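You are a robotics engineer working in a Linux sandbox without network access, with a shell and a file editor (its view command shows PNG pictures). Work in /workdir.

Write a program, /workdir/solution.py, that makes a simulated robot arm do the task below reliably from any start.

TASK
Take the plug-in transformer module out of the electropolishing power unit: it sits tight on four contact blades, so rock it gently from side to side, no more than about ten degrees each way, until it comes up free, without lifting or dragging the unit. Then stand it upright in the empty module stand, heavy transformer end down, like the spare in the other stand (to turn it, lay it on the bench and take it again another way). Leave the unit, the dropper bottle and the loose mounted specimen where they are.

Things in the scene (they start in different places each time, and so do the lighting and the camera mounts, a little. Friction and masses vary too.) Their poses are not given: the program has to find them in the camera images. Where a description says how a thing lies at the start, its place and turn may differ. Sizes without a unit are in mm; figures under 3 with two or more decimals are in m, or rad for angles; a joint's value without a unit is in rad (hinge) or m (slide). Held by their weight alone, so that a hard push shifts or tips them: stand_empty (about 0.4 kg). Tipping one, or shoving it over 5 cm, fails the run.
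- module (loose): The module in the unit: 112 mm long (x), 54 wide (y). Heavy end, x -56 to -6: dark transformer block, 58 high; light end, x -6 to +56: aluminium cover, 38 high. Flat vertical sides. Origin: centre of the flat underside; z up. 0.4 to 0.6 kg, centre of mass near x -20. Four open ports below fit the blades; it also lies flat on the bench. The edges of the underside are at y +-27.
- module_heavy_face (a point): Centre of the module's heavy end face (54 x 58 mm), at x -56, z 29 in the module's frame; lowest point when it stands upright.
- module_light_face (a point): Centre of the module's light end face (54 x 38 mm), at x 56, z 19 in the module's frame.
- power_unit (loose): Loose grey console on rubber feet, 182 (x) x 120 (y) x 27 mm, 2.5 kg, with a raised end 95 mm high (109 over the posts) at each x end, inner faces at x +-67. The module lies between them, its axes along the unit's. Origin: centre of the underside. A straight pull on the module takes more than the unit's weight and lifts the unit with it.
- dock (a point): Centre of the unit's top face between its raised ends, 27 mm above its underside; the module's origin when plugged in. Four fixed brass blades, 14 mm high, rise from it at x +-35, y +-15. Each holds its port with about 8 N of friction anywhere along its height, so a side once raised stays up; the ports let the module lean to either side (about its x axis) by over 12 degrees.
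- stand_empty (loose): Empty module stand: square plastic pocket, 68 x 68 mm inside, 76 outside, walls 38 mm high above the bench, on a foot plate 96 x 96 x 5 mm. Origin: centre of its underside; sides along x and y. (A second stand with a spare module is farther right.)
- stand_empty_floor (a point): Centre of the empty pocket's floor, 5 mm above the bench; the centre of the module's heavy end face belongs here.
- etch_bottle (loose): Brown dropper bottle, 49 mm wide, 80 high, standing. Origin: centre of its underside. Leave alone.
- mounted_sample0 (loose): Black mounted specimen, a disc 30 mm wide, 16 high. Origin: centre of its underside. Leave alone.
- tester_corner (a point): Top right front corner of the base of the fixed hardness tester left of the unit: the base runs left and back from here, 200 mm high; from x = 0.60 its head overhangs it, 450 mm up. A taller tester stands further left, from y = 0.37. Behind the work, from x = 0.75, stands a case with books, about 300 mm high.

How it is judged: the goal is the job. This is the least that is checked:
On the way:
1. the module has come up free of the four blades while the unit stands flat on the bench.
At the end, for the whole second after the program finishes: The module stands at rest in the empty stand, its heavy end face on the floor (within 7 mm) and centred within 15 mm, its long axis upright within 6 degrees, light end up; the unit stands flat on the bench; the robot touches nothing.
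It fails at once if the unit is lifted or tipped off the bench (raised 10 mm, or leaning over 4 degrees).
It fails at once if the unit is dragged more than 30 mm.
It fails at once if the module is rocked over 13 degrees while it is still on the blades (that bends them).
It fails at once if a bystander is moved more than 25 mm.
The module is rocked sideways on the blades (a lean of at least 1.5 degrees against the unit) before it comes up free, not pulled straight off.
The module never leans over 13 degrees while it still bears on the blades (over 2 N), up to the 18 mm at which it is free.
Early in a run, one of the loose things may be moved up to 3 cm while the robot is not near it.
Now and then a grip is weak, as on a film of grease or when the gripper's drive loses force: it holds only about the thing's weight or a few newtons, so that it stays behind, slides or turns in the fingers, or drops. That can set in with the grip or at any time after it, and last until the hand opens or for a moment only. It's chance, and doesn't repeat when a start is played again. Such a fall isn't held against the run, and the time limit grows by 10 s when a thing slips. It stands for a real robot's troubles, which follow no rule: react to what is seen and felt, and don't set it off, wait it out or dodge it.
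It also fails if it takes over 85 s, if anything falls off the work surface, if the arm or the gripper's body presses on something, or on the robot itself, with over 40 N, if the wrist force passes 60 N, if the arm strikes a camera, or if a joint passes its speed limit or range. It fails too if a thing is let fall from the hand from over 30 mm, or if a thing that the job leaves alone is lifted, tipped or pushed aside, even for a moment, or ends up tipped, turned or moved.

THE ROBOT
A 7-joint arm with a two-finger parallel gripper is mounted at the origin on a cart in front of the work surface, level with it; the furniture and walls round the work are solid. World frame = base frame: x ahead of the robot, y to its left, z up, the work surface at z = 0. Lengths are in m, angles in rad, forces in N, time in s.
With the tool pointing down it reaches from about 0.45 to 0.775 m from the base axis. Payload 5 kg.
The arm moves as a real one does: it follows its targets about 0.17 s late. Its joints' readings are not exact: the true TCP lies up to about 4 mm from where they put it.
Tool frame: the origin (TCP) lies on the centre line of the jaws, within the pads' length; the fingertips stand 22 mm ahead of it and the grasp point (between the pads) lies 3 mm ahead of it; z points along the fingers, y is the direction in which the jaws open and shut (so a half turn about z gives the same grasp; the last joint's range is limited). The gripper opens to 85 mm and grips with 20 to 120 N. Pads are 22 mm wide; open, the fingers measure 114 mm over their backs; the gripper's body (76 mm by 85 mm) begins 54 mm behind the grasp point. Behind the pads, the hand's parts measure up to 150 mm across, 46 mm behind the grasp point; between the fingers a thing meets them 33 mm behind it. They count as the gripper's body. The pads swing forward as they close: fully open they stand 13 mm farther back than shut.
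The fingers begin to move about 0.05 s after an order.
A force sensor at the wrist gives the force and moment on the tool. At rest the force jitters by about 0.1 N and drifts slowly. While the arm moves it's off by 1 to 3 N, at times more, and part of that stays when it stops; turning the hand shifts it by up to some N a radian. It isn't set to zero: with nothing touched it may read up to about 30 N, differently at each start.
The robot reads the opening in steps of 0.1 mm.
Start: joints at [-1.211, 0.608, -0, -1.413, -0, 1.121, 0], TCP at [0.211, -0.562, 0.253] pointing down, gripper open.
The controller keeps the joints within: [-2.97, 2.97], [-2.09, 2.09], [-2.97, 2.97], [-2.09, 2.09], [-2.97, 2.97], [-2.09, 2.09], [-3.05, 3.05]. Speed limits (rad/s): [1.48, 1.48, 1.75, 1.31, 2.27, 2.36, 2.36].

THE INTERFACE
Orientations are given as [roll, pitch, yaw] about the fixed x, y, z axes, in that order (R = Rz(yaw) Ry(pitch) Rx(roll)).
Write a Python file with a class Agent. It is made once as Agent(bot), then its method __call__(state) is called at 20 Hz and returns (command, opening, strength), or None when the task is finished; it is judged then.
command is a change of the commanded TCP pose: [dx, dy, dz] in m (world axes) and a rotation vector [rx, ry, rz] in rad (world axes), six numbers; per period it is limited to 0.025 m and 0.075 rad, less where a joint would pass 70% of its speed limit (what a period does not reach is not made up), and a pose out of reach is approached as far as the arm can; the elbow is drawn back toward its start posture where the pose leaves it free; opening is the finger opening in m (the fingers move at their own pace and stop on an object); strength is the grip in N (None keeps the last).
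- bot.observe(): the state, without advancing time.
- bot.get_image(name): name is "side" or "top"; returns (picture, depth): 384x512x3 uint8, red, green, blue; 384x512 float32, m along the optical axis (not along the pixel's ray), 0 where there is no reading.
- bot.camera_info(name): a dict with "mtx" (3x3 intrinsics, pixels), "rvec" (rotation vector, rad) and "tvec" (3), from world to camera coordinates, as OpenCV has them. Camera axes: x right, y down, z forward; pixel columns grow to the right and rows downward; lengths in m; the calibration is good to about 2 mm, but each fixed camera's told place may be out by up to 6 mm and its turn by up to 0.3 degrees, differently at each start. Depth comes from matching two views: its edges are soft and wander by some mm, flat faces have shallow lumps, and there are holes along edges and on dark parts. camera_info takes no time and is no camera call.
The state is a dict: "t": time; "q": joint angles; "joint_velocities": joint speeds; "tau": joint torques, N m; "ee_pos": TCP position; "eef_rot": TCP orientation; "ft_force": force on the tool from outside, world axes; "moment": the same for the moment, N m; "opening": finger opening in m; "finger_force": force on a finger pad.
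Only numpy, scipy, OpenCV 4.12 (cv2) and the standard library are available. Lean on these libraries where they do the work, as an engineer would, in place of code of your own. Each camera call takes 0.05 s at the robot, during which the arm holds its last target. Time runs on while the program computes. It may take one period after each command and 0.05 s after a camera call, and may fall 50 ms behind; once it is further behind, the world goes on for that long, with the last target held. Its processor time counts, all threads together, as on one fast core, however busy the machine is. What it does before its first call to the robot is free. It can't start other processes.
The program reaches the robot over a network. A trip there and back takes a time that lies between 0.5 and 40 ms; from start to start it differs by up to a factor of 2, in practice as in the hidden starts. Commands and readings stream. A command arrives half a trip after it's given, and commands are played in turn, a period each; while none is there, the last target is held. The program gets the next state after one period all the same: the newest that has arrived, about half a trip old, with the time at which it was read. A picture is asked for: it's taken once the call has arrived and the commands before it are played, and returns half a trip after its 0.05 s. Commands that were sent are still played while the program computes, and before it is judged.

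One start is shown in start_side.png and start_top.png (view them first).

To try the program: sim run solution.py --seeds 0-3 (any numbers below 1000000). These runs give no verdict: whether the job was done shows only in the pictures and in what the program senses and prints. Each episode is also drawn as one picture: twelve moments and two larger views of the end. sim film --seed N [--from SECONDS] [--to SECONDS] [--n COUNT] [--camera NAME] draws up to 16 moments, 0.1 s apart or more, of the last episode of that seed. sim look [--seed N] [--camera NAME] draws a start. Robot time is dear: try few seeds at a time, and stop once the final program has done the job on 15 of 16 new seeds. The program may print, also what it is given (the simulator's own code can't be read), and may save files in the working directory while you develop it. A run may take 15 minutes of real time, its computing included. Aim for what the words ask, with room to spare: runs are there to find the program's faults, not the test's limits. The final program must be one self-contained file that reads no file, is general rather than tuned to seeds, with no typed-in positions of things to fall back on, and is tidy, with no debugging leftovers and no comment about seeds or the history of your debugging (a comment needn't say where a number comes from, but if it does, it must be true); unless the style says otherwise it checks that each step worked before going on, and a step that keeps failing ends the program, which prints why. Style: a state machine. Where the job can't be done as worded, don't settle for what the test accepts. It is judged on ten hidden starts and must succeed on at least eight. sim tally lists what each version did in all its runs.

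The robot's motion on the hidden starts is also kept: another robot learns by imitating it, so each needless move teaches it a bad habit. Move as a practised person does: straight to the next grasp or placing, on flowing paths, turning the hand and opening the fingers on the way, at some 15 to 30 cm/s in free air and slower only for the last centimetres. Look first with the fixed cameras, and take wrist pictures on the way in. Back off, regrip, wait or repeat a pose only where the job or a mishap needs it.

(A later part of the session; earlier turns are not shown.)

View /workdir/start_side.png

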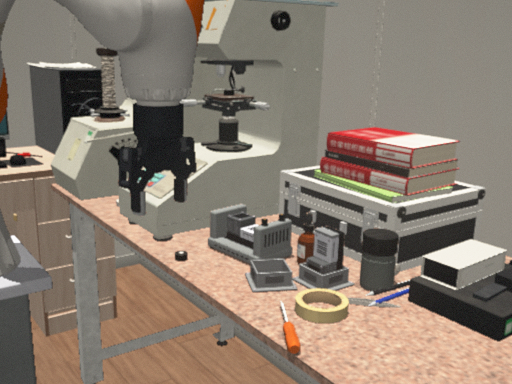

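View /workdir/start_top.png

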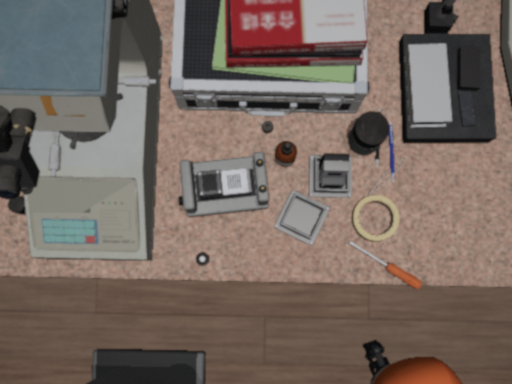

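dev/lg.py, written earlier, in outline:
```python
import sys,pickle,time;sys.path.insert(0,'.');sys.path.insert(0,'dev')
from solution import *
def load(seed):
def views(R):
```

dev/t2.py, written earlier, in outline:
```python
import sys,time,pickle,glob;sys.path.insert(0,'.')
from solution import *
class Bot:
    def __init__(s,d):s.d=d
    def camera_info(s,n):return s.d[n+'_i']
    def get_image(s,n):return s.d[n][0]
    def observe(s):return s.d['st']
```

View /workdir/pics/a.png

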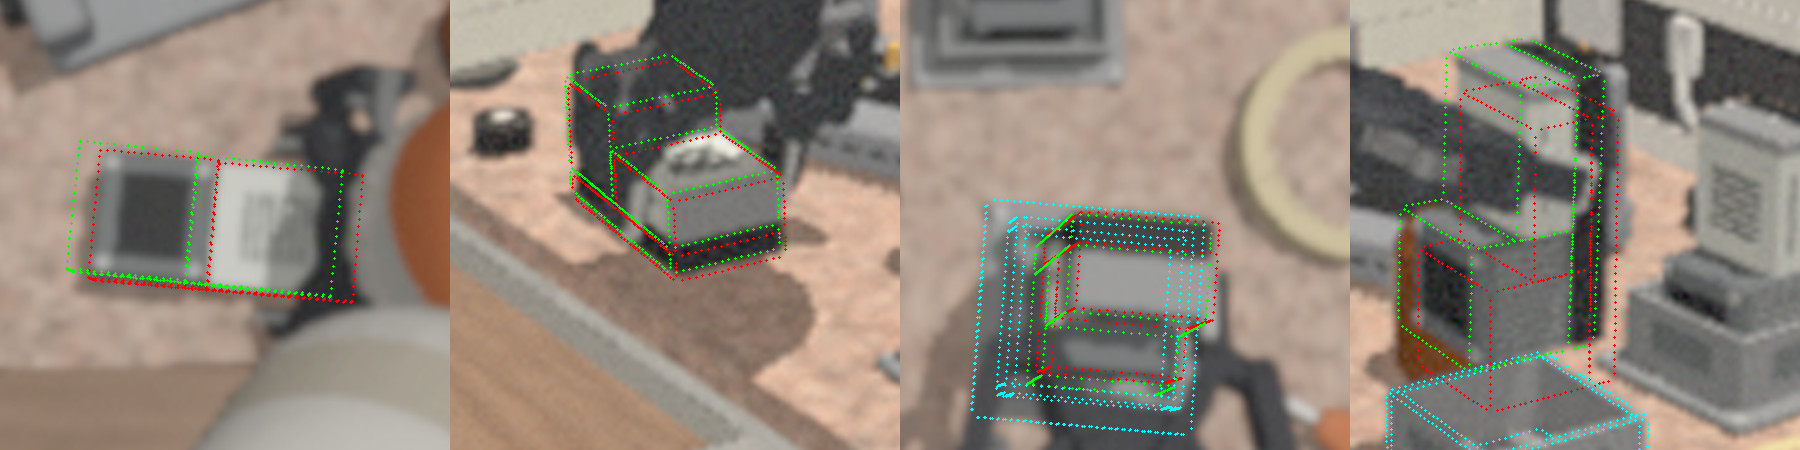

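```bash
cd /workdir; cat > dev/z.py <<'E'
from lg import *
R=load(1);V=views(R);print([(v.state,v.name) for v in V]);o=[];o2=[]
for i,v in enumerate(V):
    if v.state in('REGRIP','ALIGN','RELEASE'):
        T=v.module if v.state!='ALIGN' else shifted(as_frame(v.pose)@np.linalg.inv(v.grasp.hand),UP*.0134)
        tw=np.c_[v.camera.R[:2],np.zeros((2,3))]*MM
        f=fit_edges([v],MODULE,T,tw,(1,.4),span=8);print(v.state,v.name,(v.camera.R@(f.pose-T)[:3,3]*1e3).round(1),f.contrast,f.shown)
        c=apply(T,MODULE_CENTRE)[0];o.append(draw(v,[],c,5,33));o2.append(draw(v,[(MODULE,f.pose,(0,255,0))],c,5,33))
cv2.imwrite('pics/a.png',np.vstack([np.hstack(o),np.hstack(o2)]))
E
python3 dev/z.py
```

View /workdir/pics/a.png

```text
[('SURVEY', 'top'), ('SURVEY', 'side'), ('REACH', 'top'), ('REACH', 'side'), ('LAY', 'top'), ('LAY', 'side'), ('REGRIP', 'top'), ('REGRIP', 'side'), ('ALIGN', 'top'), ('ALIGN', 'side'), ('RELEASE', 'top'), ('RELEASE', 'side')]
REGRIP top [ 0.4 -1.   0. ] 2.365784916727807 0.7868852459016393
REGRIP side [-1.8 -3.8 -0. ] 1.703641158762266 0.6413043478260869
ALIGN top [-1.6  2.8 -0. ] 1.8615093698910545 0.7659574468085106
ALIGN side [-7.4 -3.2  0. ] 1.54430686223817 0.9347826086956522
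RELEASE top [ 2.6  4.  -0. ] 1.8747743335435239 0.6382978723404256
RELEASE side [-2.   0.8  0. ] 1.440228129932126 0.8913043478260869
```

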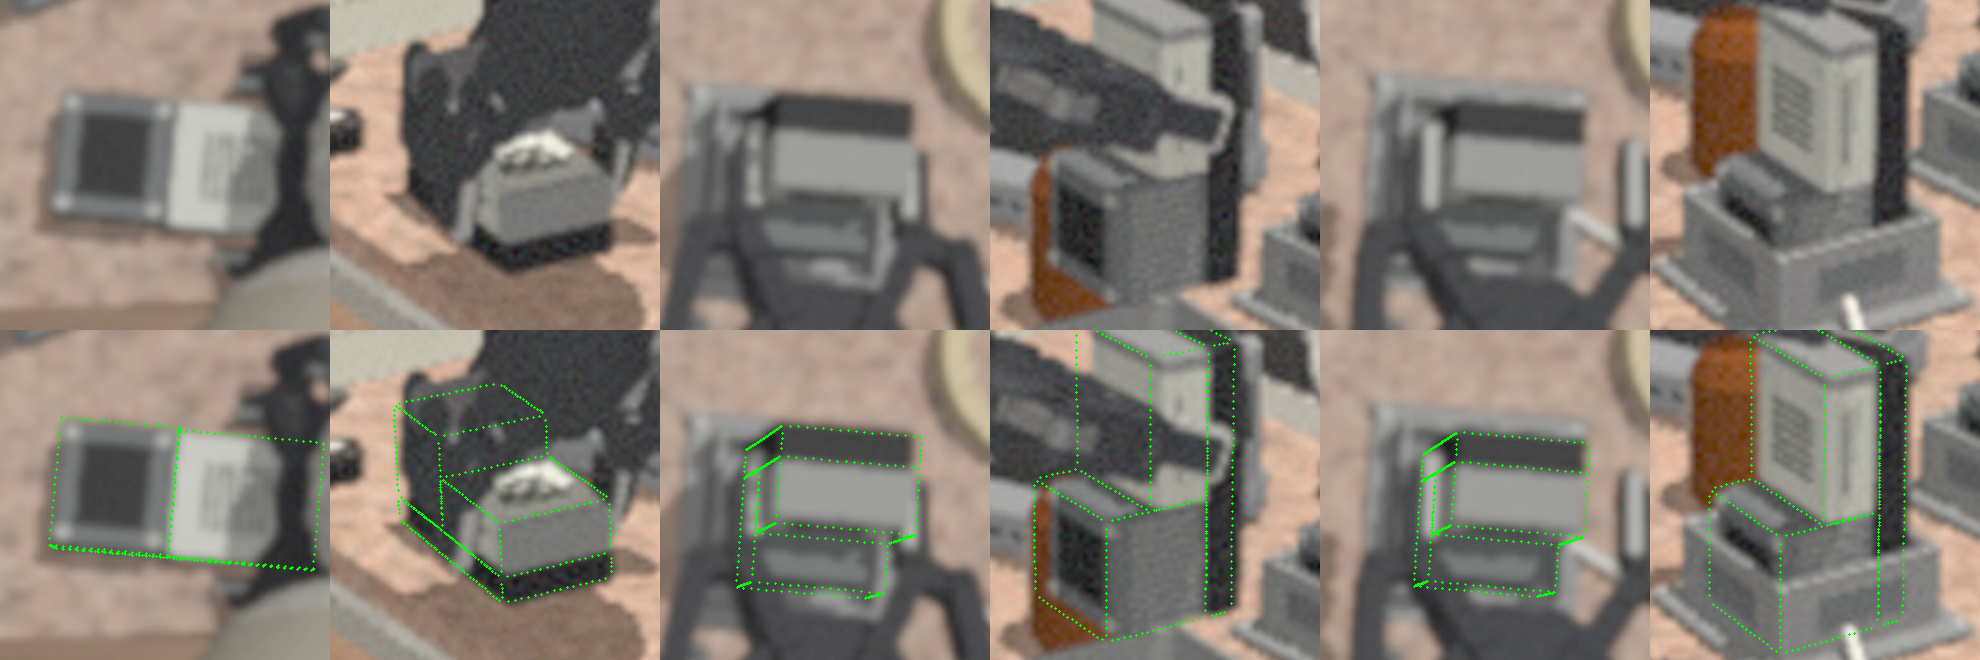

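```bash
cd /workdir; cat > dev/dims.py <<'E'
import sys;sys.path.insert(0,'dev')
from t2 import *
import lg
D=[]
for f in sorted(glob.glob('starts/*.pkl')):
    d=pickle.load(open(f,'rb'));A=Agent(Bot(d));A(d['st']);t,s=A.look();t.picture=d['top'][0][0];s.picture=d['side'][0][0]
    tw=np.c_[s.camera.R[:2],np.zeros((2,3))]*MM
    U=fit_edges([s],LOADED_UNIT,A.unit,tw,(1,.4)).pose
    H=t.height_map();sp=Finder(Shape((-48,48,-48,48,0,5),(-38,38,-38,38,5,38),(-29,29,-27,27,5,55),(-9,29,-27,27,5,117)),.048,[0],3.5).find(H)[0]
    D.append((t,s,A.module,U@DOCK,sp));print(f,(s.camera.R@(U-A.unit)[:3,3]*1e3).round(1),sp[:2,3])
# orthographic textures of the module's faces, averaged
def face(v,T,o,a,b,na,nb,k=5):
    u,w=np.meshgrid(np.arange(*na,1/k),np.arange(*nb,1/k)[::-1]);P=apply(T,((np.array(o)+u[...,None]*a+w[...,None]*b)*MM).reshape(-1,3))
    uv,dep=v.camera.project(P);ok=(v.depth_at(uv)>dep-.02).reshape(u.shape)
    return cv2.remap(v.picture,uv.reshape(u.shape+(2,)).astype('f4'),None,cv2.INTER_CUBIC).astype(float),ok
X,Y,Z=np.eye(3);out=[]
for name,o,a,b,na,nb in(('side',(0,27,0),X,Z,(-70,70),(-10,70)),('side',(0,-27,0),X,Z,(-70,70),(-10,70)),('top',(0,0,38),X,Y,(-70,70),(-40,40)),('top',(0,0,58),X,Y,(-70,70),(-40,40))):
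    S=W=0
    for t,s,Tt,Ts,_ in D:
        v,T=(t,Tt) if name=='top' else (s,Ts)
        if name=='side' and np.sign(o[1])*T[:3,1]@-s.camera.R[2]<.6:continue
        im,ok=face(v,T,o,a,b,na,nb);S=S+im*ok[...,None];W=W+ok[...,None]
    im=(255*((S/np.maximum(W,1))/255)**.7).astype('u1')[...,::-1].copy()
    px=lambda x,y:(int((x-na[0])*5),int((nb[1]-y)*5))
    for lo,hi in zip(MODULE.lo*1e3,MODULE.hi*1e3):
        k=2 if name=='side' else 1;cv2.rectangle(im,px(lo[0],lo[k]),px(hi[0],hi[k]),(0,255,0))
    out.append(im)
cv2.imwrite('pics/a.png',np.vstack([np.hstack(out[:2]),np.hstack(out[2:])]))
E
OMP_NUM_THREADS=1 python3 dev/dims.py
```

View /workdir/pics/a.png

```text
starts/s00.pkl [-3.  2.  0.] [ 0.63 -0.5 ]
starts/s01.pkl [-0.4  0.6  0. ] [ 0.62 -0.49]
starts/s02.pkl [-1.6 -0.8 -0. ] [ 0.63 -0.5 ]
starts/s03.pkl [-2.6 -0.   0. ] [ 0.62 -0.51]
starts/s04.pkl [-0.8  3.   0. ] [ 0.62 -0.5 ]
starts/s05.pkl [ 1.8  1.  -0. ] [ 0.62 -0.5 ]
starts/s06.pkl [-2.   2.4  0. ] [ 0.63 -0.5 ]
starts/s07.pkl [-1.4  1.2  0. ] [ 0.62 -0.5 ]
starts/s08.pkl [1. 3. 0.] [ 0.62 -0.5 ]
starts/s09.pkl [0. 0. 0.] [ 0.63 -0.5 ]
starts/s10.pkl [-3.6  1.4 -0. ] [ 0.62 -0.5 ]
starts/s11.pkl [ 0.2  0.2 -0. ] [ 0.62 -0.5 ]
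starts/s12.pkl [-2.  1.  0.] [ 0.62 -0.5 ]
starts/s13.pkl [5.2 0.6 0. ] [ 0.63 -0.5 ]
starts/s14.pkl [-0.4  2.6 -0. ] [ 0.62 -0.49]
starts/s15.pkl [-2.2  2.  -0. ] [ 0.62 -0.5 ]
starts/s16.pkl [0. 0. 0.] [ 0.62 -0.5 ]
starts/s17.pkl [ 1.6  0.  -0. ] [ 0.62 -0.5 ]
starts/s18.pkl [ 1.4  0.8 -0. ] [ 0.62 -0.49]
starts/s19.pkl [0.8 1.4 0. ] [ 0.63 -0.5 ]
starts/s20.pkl [-3.4  4.4 -0. ] [ 0.62 -0.51]
starts/s21.pkl [0.4 1.  0. ] [ 0.63 -0.5 ]
starts/s22.pkl [ 0.4  2.  -0. ] [ 0.62 -0.51]
starts/s23.pkl [ 1.4  0.  -0. ] [ 0.62 -0.5 ]
```

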